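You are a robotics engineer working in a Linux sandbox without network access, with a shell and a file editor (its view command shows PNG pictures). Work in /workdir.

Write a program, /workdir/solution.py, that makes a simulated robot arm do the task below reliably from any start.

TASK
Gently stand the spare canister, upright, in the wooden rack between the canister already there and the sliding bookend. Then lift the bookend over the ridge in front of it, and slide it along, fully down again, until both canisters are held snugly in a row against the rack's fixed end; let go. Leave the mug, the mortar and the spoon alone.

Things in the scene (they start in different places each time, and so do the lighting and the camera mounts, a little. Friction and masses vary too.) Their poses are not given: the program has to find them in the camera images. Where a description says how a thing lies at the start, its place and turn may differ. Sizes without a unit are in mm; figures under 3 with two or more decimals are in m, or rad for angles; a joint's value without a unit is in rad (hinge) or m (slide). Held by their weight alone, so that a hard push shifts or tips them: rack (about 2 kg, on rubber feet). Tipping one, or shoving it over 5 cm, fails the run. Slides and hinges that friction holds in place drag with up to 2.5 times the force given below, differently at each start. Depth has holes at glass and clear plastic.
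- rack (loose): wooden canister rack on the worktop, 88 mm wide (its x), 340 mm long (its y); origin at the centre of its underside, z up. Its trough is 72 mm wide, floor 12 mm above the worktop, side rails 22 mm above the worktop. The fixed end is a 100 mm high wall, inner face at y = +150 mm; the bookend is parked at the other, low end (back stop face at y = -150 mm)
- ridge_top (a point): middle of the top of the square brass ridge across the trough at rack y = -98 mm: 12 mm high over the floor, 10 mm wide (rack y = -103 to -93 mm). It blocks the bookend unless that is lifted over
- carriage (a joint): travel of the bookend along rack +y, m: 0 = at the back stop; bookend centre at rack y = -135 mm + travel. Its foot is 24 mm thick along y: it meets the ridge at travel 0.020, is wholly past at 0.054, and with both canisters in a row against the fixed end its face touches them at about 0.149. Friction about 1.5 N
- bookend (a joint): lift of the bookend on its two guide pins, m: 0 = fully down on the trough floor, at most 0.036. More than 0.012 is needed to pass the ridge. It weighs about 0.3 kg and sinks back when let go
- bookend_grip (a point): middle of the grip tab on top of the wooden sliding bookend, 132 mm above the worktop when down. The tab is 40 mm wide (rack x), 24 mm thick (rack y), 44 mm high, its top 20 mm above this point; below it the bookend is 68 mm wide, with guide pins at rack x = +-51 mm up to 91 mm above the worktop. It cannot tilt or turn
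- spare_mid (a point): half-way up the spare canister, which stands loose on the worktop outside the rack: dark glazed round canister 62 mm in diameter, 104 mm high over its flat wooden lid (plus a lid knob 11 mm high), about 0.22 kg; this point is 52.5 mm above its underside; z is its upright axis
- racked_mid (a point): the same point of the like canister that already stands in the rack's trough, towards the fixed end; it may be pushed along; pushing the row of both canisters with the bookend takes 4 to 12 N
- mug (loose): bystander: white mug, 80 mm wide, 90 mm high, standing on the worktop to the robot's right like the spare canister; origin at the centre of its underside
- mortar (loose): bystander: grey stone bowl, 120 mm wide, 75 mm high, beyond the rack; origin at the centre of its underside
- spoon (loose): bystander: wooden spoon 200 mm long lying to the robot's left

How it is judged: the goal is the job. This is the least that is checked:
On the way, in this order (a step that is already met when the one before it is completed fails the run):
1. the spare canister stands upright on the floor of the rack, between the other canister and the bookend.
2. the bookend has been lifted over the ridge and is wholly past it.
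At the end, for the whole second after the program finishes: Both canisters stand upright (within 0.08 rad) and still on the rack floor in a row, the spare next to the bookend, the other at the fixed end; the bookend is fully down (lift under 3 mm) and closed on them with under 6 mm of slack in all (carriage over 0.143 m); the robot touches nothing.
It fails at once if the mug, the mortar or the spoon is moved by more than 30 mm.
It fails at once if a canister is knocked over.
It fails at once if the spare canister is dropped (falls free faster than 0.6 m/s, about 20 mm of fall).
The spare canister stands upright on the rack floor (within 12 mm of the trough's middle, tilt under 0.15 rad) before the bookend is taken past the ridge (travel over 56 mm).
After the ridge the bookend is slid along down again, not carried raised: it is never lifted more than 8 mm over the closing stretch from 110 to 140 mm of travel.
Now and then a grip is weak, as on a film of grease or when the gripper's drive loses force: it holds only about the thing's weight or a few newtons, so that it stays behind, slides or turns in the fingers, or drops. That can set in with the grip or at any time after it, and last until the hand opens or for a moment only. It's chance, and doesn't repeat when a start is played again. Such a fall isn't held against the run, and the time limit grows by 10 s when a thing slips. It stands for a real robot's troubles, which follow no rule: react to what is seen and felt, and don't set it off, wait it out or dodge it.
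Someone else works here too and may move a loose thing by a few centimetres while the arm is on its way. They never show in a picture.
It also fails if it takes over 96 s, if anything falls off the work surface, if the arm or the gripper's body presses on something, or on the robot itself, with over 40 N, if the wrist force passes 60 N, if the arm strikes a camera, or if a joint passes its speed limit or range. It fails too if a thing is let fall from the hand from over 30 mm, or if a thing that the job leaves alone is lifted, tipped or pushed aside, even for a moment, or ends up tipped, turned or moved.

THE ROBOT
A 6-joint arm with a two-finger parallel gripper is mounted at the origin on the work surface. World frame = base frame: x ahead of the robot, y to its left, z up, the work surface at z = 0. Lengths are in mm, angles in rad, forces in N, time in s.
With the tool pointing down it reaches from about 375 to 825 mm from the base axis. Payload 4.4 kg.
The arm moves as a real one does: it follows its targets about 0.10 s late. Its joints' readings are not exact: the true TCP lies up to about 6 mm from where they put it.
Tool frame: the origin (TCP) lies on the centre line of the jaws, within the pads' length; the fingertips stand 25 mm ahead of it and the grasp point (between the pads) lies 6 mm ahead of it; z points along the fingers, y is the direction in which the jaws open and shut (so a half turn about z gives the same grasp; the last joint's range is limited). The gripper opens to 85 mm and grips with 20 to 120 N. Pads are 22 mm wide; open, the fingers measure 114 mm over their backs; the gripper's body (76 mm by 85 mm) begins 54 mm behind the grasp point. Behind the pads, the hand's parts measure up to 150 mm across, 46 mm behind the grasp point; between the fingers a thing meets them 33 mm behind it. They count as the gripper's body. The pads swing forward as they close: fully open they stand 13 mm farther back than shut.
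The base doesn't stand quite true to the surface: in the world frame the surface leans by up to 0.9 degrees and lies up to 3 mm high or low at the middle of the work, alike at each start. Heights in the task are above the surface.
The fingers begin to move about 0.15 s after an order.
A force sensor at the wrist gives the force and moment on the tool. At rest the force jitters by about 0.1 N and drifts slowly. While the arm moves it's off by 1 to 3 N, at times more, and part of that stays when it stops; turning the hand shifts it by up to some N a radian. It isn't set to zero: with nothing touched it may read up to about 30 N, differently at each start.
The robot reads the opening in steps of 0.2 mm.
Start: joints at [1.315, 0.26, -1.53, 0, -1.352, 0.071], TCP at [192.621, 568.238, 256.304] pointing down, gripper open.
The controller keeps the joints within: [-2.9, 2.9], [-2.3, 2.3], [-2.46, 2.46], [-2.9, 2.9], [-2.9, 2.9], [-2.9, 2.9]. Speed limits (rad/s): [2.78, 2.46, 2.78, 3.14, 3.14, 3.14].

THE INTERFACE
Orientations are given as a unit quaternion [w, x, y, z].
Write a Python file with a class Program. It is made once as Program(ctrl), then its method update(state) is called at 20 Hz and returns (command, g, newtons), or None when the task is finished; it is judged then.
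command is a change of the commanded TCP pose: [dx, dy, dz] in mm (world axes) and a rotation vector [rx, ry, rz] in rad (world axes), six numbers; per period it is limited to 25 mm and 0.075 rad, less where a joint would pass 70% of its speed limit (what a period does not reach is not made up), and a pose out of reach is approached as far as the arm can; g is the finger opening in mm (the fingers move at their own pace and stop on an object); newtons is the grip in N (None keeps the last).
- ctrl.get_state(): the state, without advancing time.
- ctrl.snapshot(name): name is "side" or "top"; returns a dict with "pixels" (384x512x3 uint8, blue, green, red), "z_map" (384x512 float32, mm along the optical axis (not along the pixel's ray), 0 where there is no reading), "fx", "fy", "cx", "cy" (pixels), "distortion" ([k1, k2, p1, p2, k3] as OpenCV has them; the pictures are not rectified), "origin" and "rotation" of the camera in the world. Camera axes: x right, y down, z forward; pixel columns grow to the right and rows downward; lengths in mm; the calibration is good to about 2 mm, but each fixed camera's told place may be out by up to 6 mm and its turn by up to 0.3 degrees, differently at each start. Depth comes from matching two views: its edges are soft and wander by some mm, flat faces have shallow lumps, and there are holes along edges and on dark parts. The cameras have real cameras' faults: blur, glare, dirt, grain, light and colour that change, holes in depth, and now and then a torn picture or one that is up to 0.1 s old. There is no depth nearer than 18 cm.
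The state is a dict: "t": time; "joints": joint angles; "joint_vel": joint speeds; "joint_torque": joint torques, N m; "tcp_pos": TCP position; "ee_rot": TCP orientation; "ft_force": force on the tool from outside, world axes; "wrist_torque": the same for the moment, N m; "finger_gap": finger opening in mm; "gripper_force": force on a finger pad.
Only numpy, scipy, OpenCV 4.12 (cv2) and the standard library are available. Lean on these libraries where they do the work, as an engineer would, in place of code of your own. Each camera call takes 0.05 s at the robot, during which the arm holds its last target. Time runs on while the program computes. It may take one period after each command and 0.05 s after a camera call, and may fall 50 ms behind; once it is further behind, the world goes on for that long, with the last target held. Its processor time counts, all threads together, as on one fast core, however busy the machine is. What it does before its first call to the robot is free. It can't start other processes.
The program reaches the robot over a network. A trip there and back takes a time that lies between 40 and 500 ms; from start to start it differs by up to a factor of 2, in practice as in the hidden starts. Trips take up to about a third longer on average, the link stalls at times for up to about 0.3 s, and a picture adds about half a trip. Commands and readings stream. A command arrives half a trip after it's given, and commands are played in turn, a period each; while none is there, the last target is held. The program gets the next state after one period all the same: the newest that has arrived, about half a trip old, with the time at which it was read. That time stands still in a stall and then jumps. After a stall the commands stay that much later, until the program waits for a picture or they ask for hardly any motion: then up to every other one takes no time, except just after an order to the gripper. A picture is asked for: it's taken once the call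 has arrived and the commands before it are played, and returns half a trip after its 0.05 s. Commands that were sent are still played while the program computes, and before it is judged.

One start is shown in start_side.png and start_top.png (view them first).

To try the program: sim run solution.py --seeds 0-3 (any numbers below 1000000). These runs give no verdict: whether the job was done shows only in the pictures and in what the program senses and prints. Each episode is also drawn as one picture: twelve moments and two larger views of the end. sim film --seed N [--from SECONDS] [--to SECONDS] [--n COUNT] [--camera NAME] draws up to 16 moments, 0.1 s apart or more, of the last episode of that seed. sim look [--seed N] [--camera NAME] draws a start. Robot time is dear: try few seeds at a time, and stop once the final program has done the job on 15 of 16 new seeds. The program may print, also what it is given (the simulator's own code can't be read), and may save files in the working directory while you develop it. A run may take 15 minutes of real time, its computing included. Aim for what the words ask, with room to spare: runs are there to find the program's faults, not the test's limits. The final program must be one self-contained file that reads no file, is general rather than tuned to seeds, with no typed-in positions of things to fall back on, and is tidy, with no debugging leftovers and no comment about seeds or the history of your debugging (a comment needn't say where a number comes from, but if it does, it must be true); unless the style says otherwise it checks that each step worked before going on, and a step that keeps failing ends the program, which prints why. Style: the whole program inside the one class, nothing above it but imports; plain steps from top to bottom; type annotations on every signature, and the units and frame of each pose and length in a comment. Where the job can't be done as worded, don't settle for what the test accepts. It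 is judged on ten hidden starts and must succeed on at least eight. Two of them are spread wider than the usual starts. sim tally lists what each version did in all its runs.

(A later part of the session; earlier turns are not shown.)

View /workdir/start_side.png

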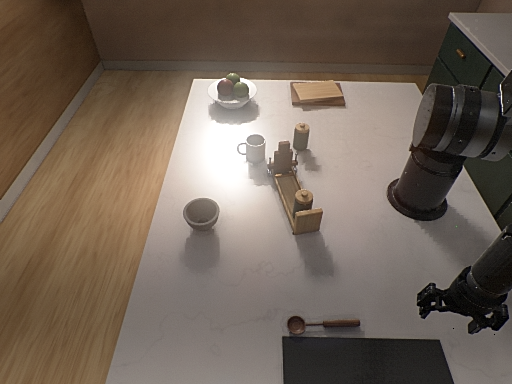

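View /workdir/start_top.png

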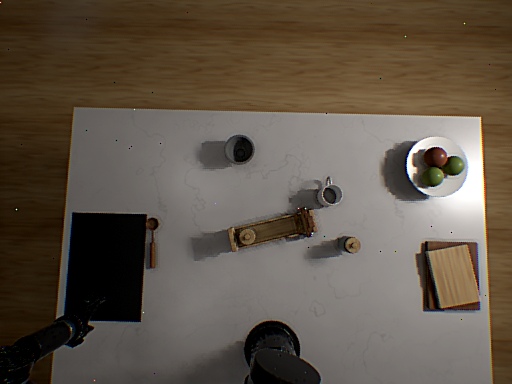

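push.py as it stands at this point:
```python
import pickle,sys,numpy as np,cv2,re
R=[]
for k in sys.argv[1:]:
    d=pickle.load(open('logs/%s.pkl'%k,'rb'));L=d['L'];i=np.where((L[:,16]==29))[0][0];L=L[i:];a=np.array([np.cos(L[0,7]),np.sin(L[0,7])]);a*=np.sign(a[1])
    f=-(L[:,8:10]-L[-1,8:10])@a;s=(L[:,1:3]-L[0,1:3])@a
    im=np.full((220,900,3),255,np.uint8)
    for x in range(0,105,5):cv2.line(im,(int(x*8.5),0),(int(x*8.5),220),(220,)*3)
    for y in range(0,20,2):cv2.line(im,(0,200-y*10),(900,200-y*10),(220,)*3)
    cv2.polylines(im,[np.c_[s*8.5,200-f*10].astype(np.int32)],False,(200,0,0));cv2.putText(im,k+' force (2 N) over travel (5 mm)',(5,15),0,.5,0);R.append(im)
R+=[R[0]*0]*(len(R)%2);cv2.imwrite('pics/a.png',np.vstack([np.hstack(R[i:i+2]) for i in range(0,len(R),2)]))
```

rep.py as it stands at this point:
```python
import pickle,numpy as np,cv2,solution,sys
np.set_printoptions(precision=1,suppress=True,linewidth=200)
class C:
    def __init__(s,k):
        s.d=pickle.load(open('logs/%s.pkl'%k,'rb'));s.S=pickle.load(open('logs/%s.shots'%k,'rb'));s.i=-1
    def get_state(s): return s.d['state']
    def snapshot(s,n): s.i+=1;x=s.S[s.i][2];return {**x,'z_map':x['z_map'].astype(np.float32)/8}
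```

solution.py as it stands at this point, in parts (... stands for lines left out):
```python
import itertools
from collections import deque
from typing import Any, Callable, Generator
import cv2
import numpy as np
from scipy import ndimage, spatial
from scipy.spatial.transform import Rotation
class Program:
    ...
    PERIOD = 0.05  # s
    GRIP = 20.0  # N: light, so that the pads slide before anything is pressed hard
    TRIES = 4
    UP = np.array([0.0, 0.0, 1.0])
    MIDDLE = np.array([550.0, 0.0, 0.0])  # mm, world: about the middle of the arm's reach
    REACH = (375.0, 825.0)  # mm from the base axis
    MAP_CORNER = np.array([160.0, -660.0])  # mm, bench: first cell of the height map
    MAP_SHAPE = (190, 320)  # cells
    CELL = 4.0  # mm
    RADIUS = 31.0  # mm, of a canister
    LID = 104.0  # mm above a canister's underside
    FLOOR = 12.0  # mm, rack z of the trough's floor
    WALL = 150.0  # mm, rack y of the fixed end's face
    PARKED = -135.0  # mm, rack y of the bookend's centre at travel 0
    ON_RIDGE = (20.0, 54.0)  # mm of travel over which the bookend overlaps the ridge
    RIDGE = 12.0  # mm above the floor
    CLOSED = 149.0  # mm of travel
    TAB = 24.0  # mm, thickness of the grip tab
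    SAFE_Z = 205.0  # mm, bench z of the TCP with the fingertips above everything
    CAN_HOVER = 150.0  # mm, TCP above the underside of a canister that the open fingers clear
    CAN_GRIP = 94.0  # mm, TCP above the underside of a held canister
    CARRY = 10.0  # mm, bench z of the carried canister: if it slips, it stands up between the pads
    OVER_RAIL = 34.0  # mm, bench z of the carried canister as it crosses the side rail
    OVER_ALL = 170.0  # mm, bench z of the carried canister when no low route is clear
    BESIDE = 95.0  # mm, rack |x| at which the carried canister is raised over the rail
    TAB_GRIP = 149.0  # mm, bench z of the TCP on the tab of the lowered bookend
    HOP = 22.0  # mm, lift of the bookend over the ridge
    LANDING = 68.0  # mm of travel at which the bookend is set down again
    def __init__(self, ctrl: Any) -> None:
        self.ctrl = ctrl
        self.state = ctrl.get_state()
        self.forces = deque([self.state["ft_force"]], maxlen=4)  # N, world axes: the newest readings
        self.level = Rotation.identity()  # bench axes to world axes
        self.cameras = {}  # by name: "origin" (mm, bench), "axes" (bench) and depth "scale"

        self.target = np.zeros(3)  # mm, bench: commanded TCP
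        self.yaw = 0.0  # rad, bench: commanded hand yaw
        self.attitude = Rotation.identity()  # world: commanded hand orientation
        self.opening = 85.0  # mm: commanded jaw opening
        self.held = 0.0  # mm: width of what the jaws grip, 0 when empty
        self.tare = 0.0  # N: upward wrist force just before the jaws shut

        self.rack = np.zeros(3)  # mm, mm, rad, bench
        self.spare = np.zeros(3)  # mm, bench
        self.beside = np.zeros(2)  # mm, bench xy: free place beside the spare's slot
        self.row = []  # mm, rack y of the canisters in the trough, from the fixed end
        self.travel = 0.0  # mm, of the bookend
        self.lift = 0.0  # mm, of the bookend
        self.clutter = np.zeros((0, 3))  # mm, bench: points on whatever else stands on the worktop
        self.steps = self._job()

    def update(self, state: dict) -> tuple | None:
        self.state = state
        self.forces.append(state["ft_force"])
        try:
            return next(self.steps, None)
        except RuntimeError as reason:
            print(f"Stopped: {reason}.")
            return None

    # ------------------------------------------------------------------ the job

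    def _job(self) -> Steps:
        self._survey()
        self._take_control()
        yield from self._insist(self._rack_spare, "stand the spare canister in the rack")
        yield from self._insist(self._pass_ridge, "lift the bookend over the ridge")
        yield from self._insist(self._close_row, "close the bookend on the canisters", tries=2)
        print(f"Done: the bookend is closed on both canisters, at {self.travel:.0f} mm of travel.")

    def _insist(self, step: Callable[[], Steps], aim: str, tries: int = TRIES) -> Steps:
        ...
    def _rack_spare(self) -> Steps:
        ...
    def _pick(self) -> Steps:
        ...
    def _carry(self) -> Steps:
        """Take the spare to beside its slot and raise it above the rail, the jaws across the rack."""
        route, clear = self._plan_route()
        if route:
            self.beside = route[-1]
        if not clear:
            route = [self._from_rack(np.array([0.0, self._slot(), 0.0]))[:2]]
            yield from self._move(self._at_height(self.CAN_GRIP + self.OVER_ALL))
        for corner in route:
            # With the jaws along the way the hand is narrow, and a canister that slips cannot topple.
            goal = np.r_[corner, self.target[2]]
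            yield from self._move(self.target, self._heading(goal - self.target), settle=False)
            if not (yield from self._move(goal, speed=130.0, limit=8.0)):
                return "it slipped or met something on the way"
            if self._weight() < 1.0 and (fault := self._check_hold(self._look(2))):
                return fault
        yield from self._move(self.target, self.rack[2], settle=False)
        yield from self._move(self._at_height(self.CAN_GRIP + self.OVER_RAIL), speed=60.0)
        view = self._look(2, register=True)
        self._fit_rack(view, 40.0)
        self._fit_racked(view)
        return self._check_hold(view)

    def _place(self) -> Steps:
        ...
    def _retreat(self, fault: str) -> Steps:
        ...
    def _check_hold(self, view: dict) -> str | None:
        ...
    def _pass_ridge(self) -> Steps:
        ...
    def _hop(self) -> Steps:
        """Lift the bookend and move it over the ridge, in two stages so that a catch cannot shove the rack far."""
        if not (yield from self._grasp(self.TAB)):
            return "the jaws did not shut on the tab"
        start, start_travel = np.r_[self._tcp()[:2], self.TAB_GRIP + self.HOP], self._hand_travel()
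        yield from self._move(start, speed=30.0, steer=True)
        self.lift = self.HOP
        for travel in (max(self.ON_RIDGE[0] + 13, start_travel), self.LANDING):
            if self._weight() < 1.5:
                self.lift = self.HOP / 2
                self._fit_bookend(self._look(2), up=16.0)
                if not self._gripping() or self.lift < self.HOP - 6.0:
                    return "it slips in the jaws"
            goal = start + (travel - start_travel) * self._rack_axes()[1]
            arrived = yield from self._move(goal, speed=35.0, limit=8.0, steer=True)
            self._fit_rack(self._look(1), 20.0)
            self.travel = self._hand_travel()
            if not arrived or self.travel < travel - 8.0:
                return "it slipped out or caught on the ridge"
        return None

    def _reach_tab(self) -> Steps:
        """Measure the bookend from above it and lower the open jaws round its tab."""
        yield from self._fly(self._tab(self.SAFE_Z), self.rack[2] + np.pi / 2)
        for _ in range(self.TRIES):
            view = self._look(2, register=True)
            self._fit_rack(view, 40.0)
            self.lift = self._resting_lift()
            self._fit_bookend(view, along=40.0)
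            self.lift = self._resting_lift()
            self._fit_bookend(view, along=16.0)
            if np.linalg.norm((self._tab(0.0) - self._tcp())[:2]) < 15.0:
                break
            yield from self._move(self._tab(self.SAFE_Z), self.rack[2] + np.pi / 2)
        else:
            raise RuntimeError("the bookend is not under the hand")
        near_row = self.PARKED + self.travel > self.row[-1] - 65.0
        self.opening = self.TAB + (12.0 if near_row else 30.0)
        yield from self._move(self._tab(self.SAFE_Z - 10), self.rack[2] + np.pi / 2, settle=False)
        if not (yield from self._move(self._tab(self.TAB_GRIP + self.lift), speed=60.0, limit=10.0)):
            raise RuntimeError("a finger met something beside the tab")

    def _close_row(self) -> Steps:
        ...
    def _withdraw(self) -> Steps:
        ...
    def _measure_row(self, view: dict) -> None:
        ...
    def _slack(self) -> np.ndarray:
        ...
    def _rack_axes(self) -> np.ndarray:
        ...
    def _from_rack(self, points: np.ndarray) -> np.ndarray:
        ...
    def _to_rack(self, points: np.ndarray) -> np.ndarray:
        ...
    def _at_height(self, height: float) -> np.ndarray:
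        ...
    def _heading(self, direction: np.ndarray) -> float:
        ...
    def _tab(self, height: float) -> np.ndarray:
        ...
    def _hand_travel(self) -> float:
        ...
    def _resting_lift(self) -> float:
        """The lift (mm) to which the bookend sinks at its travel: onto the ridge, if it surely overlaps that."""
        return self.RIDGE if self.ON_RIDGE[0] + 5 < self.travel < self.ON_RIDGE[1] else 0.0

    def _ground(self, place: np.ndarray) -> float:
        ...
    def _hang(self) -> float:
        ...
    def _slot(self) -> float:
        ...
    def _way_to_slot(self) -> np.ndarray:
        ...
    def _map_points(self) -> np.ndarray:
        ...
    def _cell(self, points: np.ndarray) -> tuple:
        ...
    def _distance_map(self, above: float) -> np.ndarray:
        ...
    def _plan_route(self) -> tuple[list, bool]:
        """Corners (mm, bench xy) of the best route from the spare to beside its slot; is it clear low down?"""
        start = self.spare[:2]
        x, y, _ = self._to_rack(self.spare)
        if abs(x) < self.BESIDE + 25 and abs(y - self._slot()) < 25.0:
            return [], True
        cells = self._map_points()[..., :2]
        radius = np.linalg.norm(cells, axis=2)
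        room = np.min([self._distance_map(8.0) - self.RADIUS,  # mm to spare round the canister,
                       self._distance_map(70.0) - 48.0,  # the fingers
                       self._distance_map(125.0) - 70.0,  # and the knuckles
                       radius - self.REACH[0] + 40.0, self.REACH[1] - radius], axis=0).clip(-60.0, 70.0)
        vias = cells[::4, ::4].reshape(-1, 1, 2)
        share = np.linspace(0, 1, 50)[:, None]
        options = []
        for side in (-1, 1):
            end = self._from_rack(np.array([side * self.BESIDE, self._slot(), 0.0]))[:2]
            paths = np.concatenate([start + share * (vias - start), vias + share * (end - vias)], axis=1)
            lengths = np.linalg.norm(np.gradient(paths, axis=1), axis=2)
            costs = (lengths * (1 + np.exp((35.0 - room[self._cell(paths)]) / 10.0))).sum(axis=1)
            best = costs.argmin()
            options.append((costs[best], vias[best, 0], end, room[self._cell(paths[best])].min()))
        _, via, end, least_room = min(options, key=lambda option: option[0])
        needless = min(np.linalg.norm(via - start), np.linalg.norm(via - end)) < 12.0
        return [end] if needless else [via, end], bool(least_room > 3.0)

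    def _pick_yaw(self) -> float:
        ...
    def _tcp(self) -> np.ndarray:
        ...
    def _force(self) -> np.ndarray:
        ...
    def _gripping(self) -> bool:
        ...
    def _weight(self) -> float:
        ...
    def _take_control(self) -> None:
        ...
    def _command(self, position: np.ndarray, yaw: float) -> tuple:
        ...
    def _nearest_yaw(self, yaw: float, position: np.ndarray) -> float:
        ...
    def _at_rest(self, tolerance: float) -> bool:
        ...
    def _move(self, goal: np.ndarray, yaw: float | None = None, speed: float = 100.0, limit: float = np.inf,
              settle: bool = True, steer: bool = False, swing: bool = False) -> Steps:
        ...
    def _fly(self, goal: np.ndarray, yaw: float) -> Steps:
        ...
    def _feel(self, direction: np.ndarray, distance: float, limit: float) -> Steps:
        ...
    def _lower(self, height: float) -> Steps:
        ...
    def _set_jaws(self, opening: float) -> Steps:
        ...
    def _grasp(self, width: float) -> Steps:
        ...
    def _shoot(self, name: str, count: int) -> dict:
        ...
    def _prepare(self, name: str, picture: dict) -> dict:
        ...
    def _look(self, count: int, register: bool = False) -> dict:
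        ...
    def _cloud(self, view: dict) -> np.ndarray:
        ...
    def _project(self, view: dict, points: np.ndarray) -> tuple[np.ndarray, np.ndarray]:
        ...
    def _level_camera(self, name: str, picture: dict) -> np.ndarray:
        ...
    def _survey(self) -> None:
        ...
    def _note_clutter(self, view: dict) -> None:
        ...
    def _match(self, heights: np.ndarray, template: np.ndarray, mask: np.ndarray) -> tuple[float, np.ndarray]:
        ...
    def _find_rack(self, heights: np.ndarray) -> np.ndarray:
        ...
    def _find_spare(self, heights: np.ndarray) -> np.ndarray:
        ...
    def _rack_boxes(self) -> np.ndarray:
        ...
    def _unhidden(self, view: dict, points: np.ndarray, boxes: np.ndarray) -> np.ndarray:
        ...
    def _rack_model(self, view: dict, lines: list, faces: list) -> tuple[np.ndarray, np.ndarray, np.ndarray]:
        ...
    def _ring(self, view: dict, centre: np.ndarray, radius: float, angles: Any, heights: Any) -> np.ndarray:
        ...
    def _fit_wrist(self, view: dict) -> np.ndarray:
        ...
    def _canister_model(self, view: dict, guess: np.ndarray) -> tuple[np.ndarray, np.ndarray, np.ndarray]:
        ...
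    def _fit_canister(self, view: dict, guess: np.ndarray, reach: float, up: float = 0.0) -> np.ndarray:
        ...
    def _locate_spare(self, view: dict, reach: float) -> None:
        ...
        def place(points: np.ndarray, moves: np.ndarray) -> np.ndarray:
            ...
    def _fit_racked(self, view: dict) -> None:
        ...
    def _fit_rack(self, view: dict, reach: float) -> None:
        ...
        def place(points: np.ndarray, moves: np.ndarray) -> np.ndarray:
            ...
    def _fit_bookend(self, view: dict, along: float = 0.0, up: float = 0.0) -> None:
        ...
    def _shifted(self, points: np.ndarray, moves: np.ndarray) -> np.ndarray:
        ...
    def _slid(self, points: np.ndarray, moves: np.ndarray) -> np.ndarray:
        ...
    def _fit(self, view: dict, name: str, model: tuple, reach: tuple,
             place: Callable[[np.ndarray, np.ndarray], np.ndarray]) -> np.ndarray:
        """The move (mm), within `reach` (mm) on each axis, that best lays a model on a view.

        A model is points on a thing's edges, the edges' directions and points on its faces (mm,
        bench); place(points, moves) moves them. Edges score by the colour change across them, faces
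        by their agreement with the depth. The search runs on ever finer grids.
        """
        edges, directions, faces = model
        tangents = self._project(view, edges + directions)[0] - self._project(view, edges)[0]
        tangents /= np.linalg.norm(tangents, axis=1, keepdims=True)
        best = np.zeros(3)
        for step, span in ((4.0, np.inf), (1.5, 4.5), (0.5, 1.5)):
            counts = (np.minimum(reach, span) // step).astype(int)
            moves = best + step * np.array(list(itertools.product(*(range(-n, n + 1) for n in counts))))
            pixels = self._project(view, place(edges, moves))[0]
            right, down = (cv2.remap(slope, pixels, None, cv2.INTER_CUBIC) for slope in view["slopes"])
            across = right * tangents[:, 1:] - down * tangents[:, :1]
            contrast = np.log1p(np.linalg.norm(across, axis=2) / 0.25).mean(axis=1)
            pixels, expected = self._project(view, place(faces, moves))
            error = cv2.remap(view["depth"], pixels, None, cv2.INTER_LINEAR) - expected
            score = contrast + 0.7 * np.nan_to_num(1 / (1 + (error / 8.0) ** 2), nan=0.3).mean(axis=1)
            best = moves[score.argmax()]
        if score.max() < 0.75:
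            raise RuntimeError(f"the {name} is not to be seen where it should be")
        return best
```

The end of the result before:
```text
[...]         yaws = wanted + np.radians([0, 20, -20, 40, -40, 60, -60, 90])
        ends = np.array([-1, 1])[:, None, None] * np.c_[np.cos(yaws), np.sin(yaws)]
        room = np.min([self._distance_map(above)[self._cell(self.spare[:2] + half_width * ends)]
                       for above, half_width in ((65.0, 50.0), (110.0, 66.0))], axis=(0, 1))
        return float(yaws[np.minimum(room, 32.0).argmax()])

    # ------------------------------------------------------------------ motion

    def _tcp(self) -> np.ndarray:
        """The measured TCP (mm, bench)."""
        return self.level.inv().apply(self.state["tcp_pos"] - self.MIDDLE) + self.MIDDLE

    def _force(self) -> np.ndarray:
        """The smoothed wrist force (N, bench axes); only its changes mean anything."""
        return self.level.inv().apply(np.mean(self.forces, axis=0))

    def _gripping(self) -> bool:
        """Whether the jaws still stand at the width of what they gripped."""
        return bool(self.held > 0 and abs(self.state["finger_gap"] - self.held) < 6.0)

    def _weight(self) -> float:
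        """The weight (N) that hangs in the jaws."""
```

```bash
cd /workdir; python3 - <<'E'
exec(open('ed.py').read())
rep("options.append((costs[best], vias","options.append((costs[best], side, vias")
rep("_, via, end, least_room = min(options, key=lambda option: option[0])","_, _, via, end, least_room = min(options)")
rep("the hand is narrow, and a canister that slips cannot topple.","the hand is narrow, and the pads steady a canister that slips.")
rep('''        self.clutter = np.zeros((0, 3))''','''        self.raised = False  # whether the bookend has been lifted yet
        self.clutter = np.zeros((0, 3))''')
rep("        self.lift = self.HOP\n","        self.lift, self.raised = self.HOP, True\n")
rep("return self.RIDGE if self.ON_RIDGE[0] + 5 <","return self.RIDGE if self.raised and self.ON_RIDGE[0] + 5 <")
rep('''            self.lift = self._resting_lift()
            self._fit_bookend(view, along=40.0)
            self.lift = self._resting_lift()
            self._fit_bookend(view, along=16.0)
''','''            for reach in (40.0, 16.0):  # mm; twice, as the travel found may change the lift to expect
                self.lift = self._resting_lift()
                self._fit_bookend(view, along=reach)
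''')
rep('''    def update(self, state: dict) -> tuple | None:
''','''    def update(self, state: dict) -> tuple | None:
        """The next period's order, or None when the job is done or given up."""
''')
rep('''    def _job(self) -> Steps:
''','''    def _job(self) -> Steps:
        """The whole task, step by step."""
''')
save()
E
sed -n 440,720p solution.py | grep -n "lambda\|seed\|print"; sim run solution.py --seeds 100-107
```

```text
seed 100: ran (56.89 s, 2.95 s of it while the program computed)
  peaks (forces smoothed over 0.04 s; joint_speed as a share of its limit): {'wrist_N': 17.19, 'joint_speed': 0.42}
  printed:
    Done: the bookend is closed on both canisters, at 151 mm of travel.
seed 101: ran (54.63 s, 2.92 s of it while the program computed)
  peaks (forces smoothed over 0.04 s; joint_speed as a share of its limit): {'wrist_N': 16.94, 'joint_speed': 0.42}
  printed:
    Done: the bookend is closed on both canisters, at 145 mm of travel.
seed 102: ran (60.11 s, 3.21 s of it while the program computed)
  peaks (forces smoothed over 0.04 s; joint_speed as a share of its limit): {'wrist_N': 17.0, 'joint_speed': 0.48}; upsets: ['spare was moved 26 mm at 5.8 s']
  printed:
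    Done: the bookend is closed on both canisters, at 146 mm of travel.
seed 103: ran (77.73 s, 3.42 s of it while the program computed)
  peaks (forces smoothed over 0.04 s; joint_speed as a share of its limit): {'wrist_N': 18.24, 'joint_speed': 0.48}; upsets: ['spare was moved 18 mm at 6.7 s']
  printed:
    Failed to lift the bookend over the ridge: it slipped out or caught on the ridge.
    Done: the bookend is closed on both canisters, at 148 mm of travel.
seed 104: ran (68.6 s, 3.78 s of it while the program computed)
  peaks (forces smoothed over 0.04 s; joint_speed as a share of its limit): {'wrist_N': 17.1, 'joint_speed': 0.41}
  printed:
    Failed to close the bookend on the canisters: there is slack in the row.
    Failed to close the bookend on the canisters: there is slack in the row.
    Stopped: could not close the bookend on the canisters in 2 tries.
seed 105: ran (69.91 s, 3.06 s of it while the program computed)
  peaks (forces smoothed over 0.04 s; joint_speed as a share of its limit): {'wrist_N': 18.14, 'joint_speed': 0.48}; upsets: ['spare was moved 29 mm at 6.1 s']
  printed:
    Failed to close the bookend on the canisters: there is slack in the row.
    Failed to close the bookend on the canisters: there is slack in the row.
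    Stopped: could not close the bookend on the canisters in 2 tries.
seed 106: ran (61.13 s, 3.12 s of it while the program computed)
  peaks (forces smoothed over 0.04 s; joint_speed as a share of its limit): {'wrist_N': 26.96, 'joint_speed': 0.41}
  printed:
    Done: the bookend is closed on both canisters, at 149 mm of travel.
seed 107: ran (4.85 s, 1.04 s of it while the program computed)
  peaks (forces smoothed over 0.04 s; joint_speed as a share of its limit): {'wrist_N': 0.03, 'joint_speed': 0.0}
  printed:
    Stopped: the rack is not to be seen where it should be.
seed 100 drawn, picture: /workdir/pics/film_44_100.png
seed 101 drawn, picture: /workdir/pics/film_44_101.png
seed 102 drawn, picture: /workdir/pics/film_44_102.png
seed 103 drawn, picture: /workdir/pics/film_44_103.png
seed 104 drawn, picture: /workdir/pics/film_44_104.png
seed 105 drawn, picture: /workdir/pics/film_44_105.png
seed 106 drawn, picture: /workdir/pics/film_44_106.png
8 run
```

```bash
cd /workdir; cat > go.sh <<'E'
cat solution.py wrap.txt | sed 's/^        if score.max() < /        self.sc = score.max(), contrast[score.argmax()]\n&/' > dev.py; sim run dev.py --seeds $1
E
sed -i 's/place=lambda p, m: p + m\[:, None\]/place/' wrap.txt
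for s in 107 104 105 103; do sh go.sh $s | grep -v "drawn\|1 run"; k=$(ls -tr logs/*.txt | tail -1); grep -A100 -m1 "jaws 2[34]" $k | cut -c1-125; done; python3 push.py $(ls -tr logs/*.txt | tail -3 | sed 's/logs.//;s/.txt//'); sim look --seed 107 --camera top; sim look --seed 107 --camera side
```

View /workdir/pics/a.png

```text
seed 107: ran (4.88 s, 1.07 s of it while the program computed)
  peaks (forces smoothed over 0.04 s; joint_speed as a share of its limit): {'wrist_N': 0.03, 'joint_speed': 0.0}
  printed:
    Stopped: the rack is not to be seen where it should be.
    log 48755
seed 104: ran (67.33 s, 3.95 s of it while the program computed)
  peaks (forces smoothed over 0.04 s; joint_speed as a share of its limit): {'wrist_N': 23.76, 'joint_speed': 0.41}
  printed:
    Failed to close the bookend on the canisters: there is slack in the row.
    Done: the bookend is closed on both canisters, at 148 mm of travel.
    log 51746
35.2 jaws 23.6 26.1 dF [-0.5 -0.8  6.9]
36.6 move True [477.2 -46.4 171. ] -102.7 err [-1.  -0.3 -0.7] dF [ -4.3  -0.1 -10.2] gap 23.6
38.2 move True [482.  -20.  169.2] -102.7 err [ 0.1 -0.8  2.4] dF [ 7.2 -1.7  0.6] gap 23.6
38.5 rack [505.   78.5 -12.7] [13.9  7.9]
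40.4 move True [490.1  14.1 170.4] -102.7 err [-0.   0.1  0.1] dF [-8.   1.4 -0.7] gap 23.6
40.7 rack [505.   79.5 -12.5] [13.2  7.4]
42.7 move True [490.1  14.1 152.5] -102.7 err [2.5 1.  2.2] dF [12.   2.6  0.6] gap 23.6
44.6 lower 149.0 149.5 [490.1  14.1 149.5] err [ 1.2  0.8 -0.1] dF [11.2  2.2  6.9]
45.1 jaws 29.0 0.0 dF [-4.4 -0.6  3.2]
45.3 move True [490.1  14.1 149. ] -102.7 err [1.2 0.8 0.3] dF [-1.  -0.  -6.6] gap 29.0
46.0 rack [505.5  79.5 -13.2] [14.   7.7]
46.0 bookend 68.1 0.0 tcp [ -0.3  68.4 148.9] [13.9  8.6]
49.4 move True [506.5  83.6 148.4] -102.7 err [0.1 0.3 0.5] dF [ 1.7 -3.6  1.8] gap 29.0
50.1 rack [506.   80.  -12.7] [13.8  7.4]
50.1 can [529.1 182.7  12. ] inrack [  0.1 105.2  12. ] tcp-can jaw/perp/z [101.2  -0.7 137. ] [15.3  9.2]
50.1 can [509.4 114.   12. ] inrack [-4.1 33.9 12. ] tcp-can jaw/perp/z [ 29.9   3.5 137. ] [13.2  7.9]
51.7 move True [509.2  95.3 148.4] -102.7 err [0.2 0.3 0.5] dF [-5.2  0.6 -0.1] gap 29.0
53.2 jaws 33.5 0.0 dF [ 0.8 -0.3  0.3]
54.7 move True [509.3  95.7 220. ] -102.7 err [0.7 0.2 1.1] dF [ 0.7  2.3 -1.1] gap 34.0
55.7 rack [506.   80.5 -13.1] [13.8  7.3]
55.7 can [534.4 194.4  12. ] inrack [  1.9 117.4  12. ] tcp-can jaw/perp/z [101.5  -2.3 209.2] [14.9  9.2]
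55.7 can [513.4 128.5  12. ] inrack [-3.7 48.5 12. ] tcp-can jaw/perp/z [ 32.6   3.8 209.2] [13.3  7.5]
55.7 bookend 147.5 0.0 tcp [  0.3 150.8 221.2] [16.1  9.2]
56.6 move True [508.8  92.7 205. ] -103.1 err [-1.6 -0.8 -0.5] dF [-0.3  0.3 -0.5] gap 34.0
57.3 wrist [0. 1. 0.] [20.5 13.7]
57.3 rack [506.   78.5 -13.2] [13.7  7.4]
57.3 bookend 147.0 0.0 tcp [ -1.3 148.7 204. ] [16.3  9.4]
57.3 bookend 147.0 0.0 tcp [ -1.3 148.7 204. ] [16.3  9.4]
59.3 move True [508.7  90.2 149. ] -103.3 err [-0.4  0.4  0.2] dF [-0.2  0.6 -0.3] gap 36.0
60.1 move True [510.7  95.9 149.4] -103.3 err [-1.6 -0.4 -1.6] dF [-0.  -0.2  0.3] gap 36.0
60.7 rack [506.   79.  -13.2] [14.   7.6]
60.7 can [534.4 193.8  12. ] inrack [  1.3 118.2  12. ] tcp-can jaw/perp/z [100.   -0.3 137.6] [14.7  8.9]
60.7 can [512.9 128.3  12. ] inrack [-4.6 49.6 12. ] tcp-can jaw/perp/z [ 31.4   5.5 137.6] [13.4  7.6]
61.3 move True [511.   97.2 149.4] -103.3 err [ 0.  -0.   0.7] dF [ 0.3 -0.4 -0.1] gap 36.0
63.2 jaws 36.0 3.7 dF [ 0.  -1.3  0.4]
64.7 move True [511.5  99.2 220. ] -103.3 err [0.7 0.2 0.8] dF [-0.1  8.4 -4.1] gap 36.0
65.7 rack [505.5  79.  -12.9] [13.6  7. ]
65.7 can [532. 194.  12.] inrack [  0.2 118.   12. ] tcp-can jaw/perp/z [ 96.4   2.  209.1] [14.6  8.7]
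65.7 can [516.7 132.6  12. ] inrack [-1.  54.7 12. ] tcp-can jaw/perp/z [ 33.1   2.8 209.1] [12.8  7.4]
65.7 bookend 147.5 0.0 tcp [  1.6 156.6 221.1] [16.1  9.2]
seed 105: ran (60.27 s, 2.71 s of it while the program computed)
  peaks (forces smoothed over 0.04 s; joint_speed as a share of its limit): {'wrist_N': 19.35, 'joint_speed': 0.49}; upsets: ['spare was moved 29 mm at 6.0 s']
  printed:
    Done: the bookend is closed on both canisters, at 150 mm of travel.
    log 48978
38.6 jaws 23.6 25.7 dF [-0.5 -1.   7.1]
39.9 move True [585.7  26.5 171. ] -89.8 err [-0.5 -0.1 -0.2] dF [ -5.1   0.1 -10.6] gap 23.6
41.8 move True [584.7  56.  169.4] -89.8 err [ 0.7 -0.4  3.6] dF [ 3.1 -2.1  0.3] gap 23.6
42.1 rack [585.  158.5   0.4] [14.3  7.7]
44.0 move True [584.5  91.  171.3] -89.8 err [ 1.2 -0.9 -0.8] dF [-2.8 -0.1 -0.1] gap 23.6
44.3 rack [585. 159.   0.] [13.5  7.1]
46.0 move True [584.5  91.  152.5] -89.8 err [1.2 0.8 1.3] dF [10.3  4.8  0.5] gap 23.6
47.9 lower 149.0 149.2 [584.5  91.  149.1] err [0.6 0.7 0. ] dF [9.6 4.8 6.1]
48.3 jaws 28.8 0.0 dF [-3.4 -1.1  2.3]
48.5 move True [584.5  91.  149. ] -89.8 err [ 0.6  0.6 -0.1] dF [-1.2 -0.6 -5. ] gap 29.0
49.2 rack [585.5 159.5   0. ] [13.7  7.1]
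49.2 bookend 62.5 0.0 tcp [ -0.9  67.  149. ] [8.7 3.9]
52.8 move True [584.3 167.9 148.3] -89.8 err [0.6 0.1 0.9] dF [ 3.9 -4.   0.5] gap 29.0
53.4 rack [585.  160.   -0.4] [14.   7.2]
53.4 can [584.7 267.5  12. ] inrack [ -1.  107.5  12. ] tcp-can jaw/perp/z [ 99.4  -0.2 137.3] [13.   7.3]
53.4 can [580.8 200.   12. ] inrack [-4.4 40.  12. ] tcp-can jaw/perp/z [ 31.9   3.9 137.3] [11.6  5.6]
54.6 move True [584.3 176.4 148.3] -89.8 err [ 0.4 -0.   0.9] dF [-0.5 -0.   0.6] gap 29.0
56.3 jaws 34.0 0.0 dF [-1.6  4.5 -2.2]
57.8 move True [584.2 177.1 220. ] -89.8 err [0.5 0.6 0.8] dF [ 0.1 -0.1  0.2] gap 34.0
58.7 rack [584.5 160.   -0.2] [13.2  6.6]
58.7 can [584.9 277.5  12. ] inrack [  0.  117.5  12. ] tcp-can jaw/perp/z [ 99.9  -0.6 209.1] [12.8  7.4]
58.7 can [584.7 215.5  12. ] inrack [ 0.  55.5 12. ] tcp-can jaw/perp/z [ 37.9  -0.2 209.1] [11.7  5.6]
58.7 bookend 149.5 0.0 tcp [  0.1 152.6 221.1] [10.2  4.3]
seed 103: stopped at 45.27 s: the force at the wrist passed 60 N (45.27 s, 2.62 s of it while the program computed)
  peaks (forces smoothed over 0.04 s; joint_speed as a share of its limit): {'wrist_N': 60.92, 'joint_speed': 0.48}; upsets: ['spare was moved 18 mm at 6.7 s']
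38.6 jaws 23.6 25.7 dF [-0.5 -1.   7.1]
39.9 move True [585.7  26.5 171. ] -89.8 err [-0.5 -0.1 -0.2] dF [ -5.1   0.1 -10.6] gap 23.6
41.8 move True [584.7  56.  169.4] -89.8 err [ 0.7 -0.4  3.6] dF [ 3.1 -2.1  0.3] gap 23.6
42.1 rack [585.  158.5   0.4] [14.3  7.7]
44.0 move True [584.5  91.  171.3] -89.8 err [ 1.2 -0.9 -0.8] dF [-2.8 -0.1 -0.1] gap 23.6
44.3 rack [585. 159.   0.] [13.5  7.1]
46.0 move True [584.5  91.  152.5] -89.8 err [1.2 0.8 1.3] dF [10.3  4.8  0.5] gap 23.6
47.9 lower 149.0 149.2 [584.5  91.  149.1] err [0.6 0.7 0. ] dF [9.6 4.8 6.1]
48.3 jaws 28.8 0.0 dF [-3.4 -1.1  2.3]
48.5 move True [584.5  91.  149. ] -89.8 err [ 0.6  0.6 -0.1] dF [-1.2 -0.6 -5. ] gap 29.0
49.2 rack [585.5 159.5   0. ] [13.7  7.1]
49.2 bookend 62.5 0.0 tcp [ -0.9  67.  149. ] [8.7 3.9]
52.8 move True [584.3 167.9 148.3] -89.8 err [0.6 0.1 0.9] dF [ 3.9 -4.   0.5] gap 29.0
53.4 rack [585.  160.   -0.4] [14.   7.2]
53.4 can [584.7 267.5  12. ] inrack [ -1.  107.5  12. ] tcp-can jaw/perp/z [ 99.4  -0.2 137.3] [13.   7.3]
53.4 can [580.8 200.   12. ] inrack [-4.4 40.  12. ] tcp-can jaw/perp/z [ 31.9   3.9 137.3] [11.6  5.6]
54.6 move True [584.3 176.4 148.3] -89.8 err [ 0.4 -0.   0.9] dF [-0.5 -0.   0.6] gap 29.0
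56.3 jaws 34.0 0.0 dF [-1.6  4.5 -2.2]
57.8 move True [584.2 177.1 220. ] -89.8 err [0.5 0.6 0.8] dF [ 0.1 -0.1  0.2] gap 34.0
58.7 rack [584.5 160.   -0.2] [13.2  6.6]
58.7 can [584.9 277.5  12. ] inrack [  0.  117.5  12. ] tcp-can jaw/perp/z [ 99.9  -0.6 209.1] [12.8  7.4]
58.7 can [584.7 215.5  12. ] inrack [ 0.  55.5 12. ] tcp-can jaw/perp/z [ 37.9  -0.2 209.1] [11.7  5.6]
58.7 bookend 149.5 0.0 tcp [  0.1 152.6 221.1] [10.2  4.3]
picture: /workdir/pics/look_1.png
picture: /workdir/pics/look_2.png
Traceback (most recent call last):
  File "/workdir/push.py", line 4, in <module>
    d=pickle.load(open('logs/%s.pkl'%k,'rb'));L=d['L'];i=np.where((L[:,16]==29))[0][0];L=L[i:];a=np.array([np.cos(L[0,7]),np.sin(L[0,7])]);a*=np.sign(a[1])
                                                         ~~~~~~~~~~~~~~~~~~~~~~~~~~^^^
IndexError: index 0 is out of bounds for axis 0 with size 0
```

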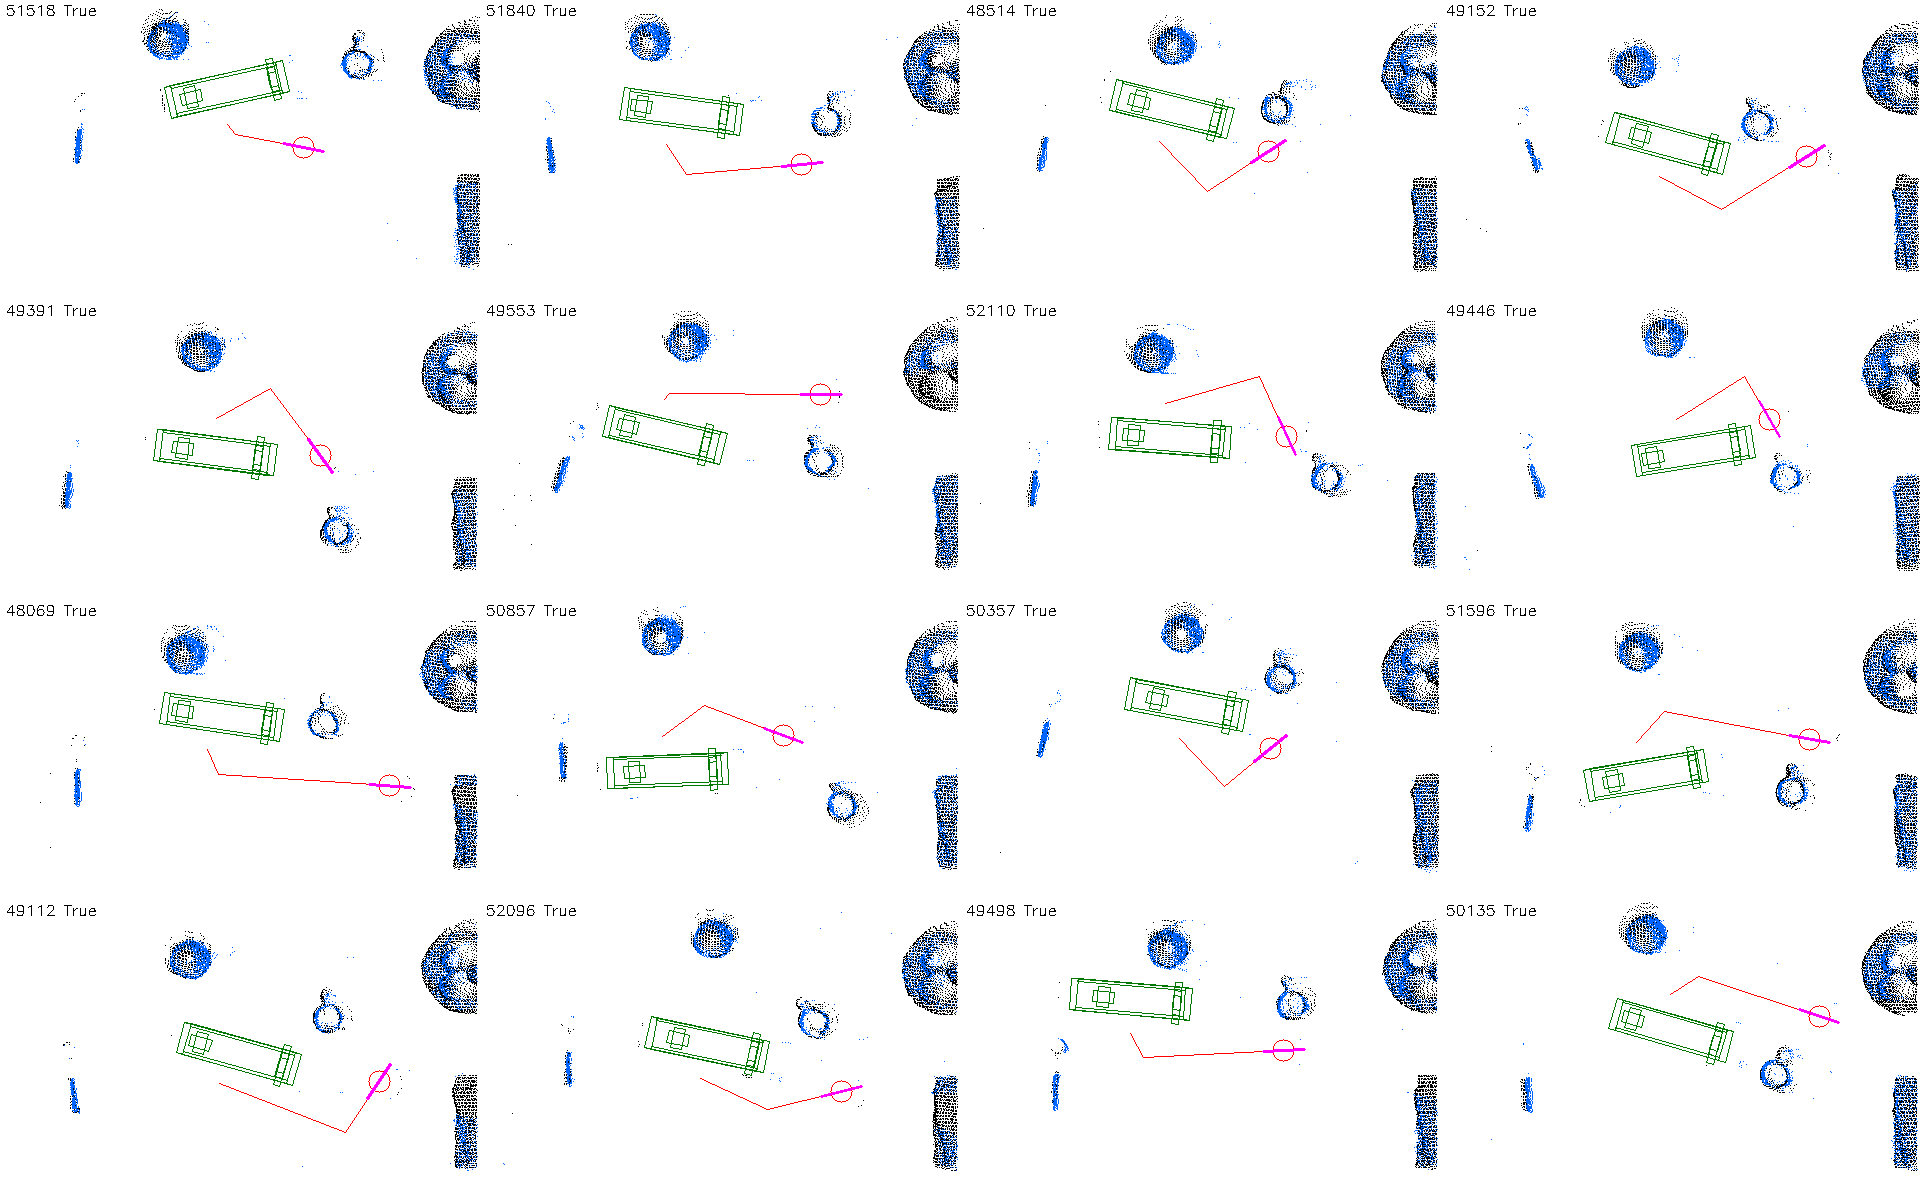

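```bash
cd /workdir; sim film --seed 103 --from 38 --to 45.3 --n 12 --camera side; python3 push.py 51746 48978; python3 plot.py 51746 45 70; cat > t7.py <<'E'
from rep import *
c=C('48755');p=solution.Program(c)
om=p._match;res=[]
def m(h,t,k):
    r=om(h,t,k);res.append((round(r[0],2),r[1],len(res)*5-180));global H;H=h;return r
p._match=m
try:p._survey()
except Exception as e:print(e)
print(sorted(res[:72],key=lambda r:r[0])[:8],res[72:],p.rack)
h=cv2.applyColorMap(np.clip(np.nan_to_num(H)*1.5,0,255).astype(np.uint8),cv2.COLORMAP_TURBO);h[np.isnan(H)]=0
cv2.imwrite('pics/b.png',np.vstack([cv2.resize(h[::-1,::-1],(1024,608),interpolation=0),np.hstack([c.S[0][2]['pixels'],c.S[3][2]['pixels']])]))
E
python3 t7.py; cp pics/$(ls -t pics | grep part | head -1) pics/f.png
```

View /workdir/pics/f.png

View /workdir/pics/b.png

View /workdir/pics/v.png

View /workdir/pics/a.png

```text
picture: /workdir/pics/part_2_103.png
the rack is not to be seen where it should be
[(0.67, array([908.,  96.]), -45), (0.67, array([900., 104.]), -40), (0.67, array([892., 112.]), -35), (0.68, array([ 204., -616.]), -100), (0.68, array([ 204., -624.]), -95), (0.68, array([916.,  84.]), -50), (0.69, array([ 188., -600.]), -110), (0.69, array([ 192., -608.]), -105)] [(0.18, array([ 572., -384.]), 180)] [892.  112.   -0.6]
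```

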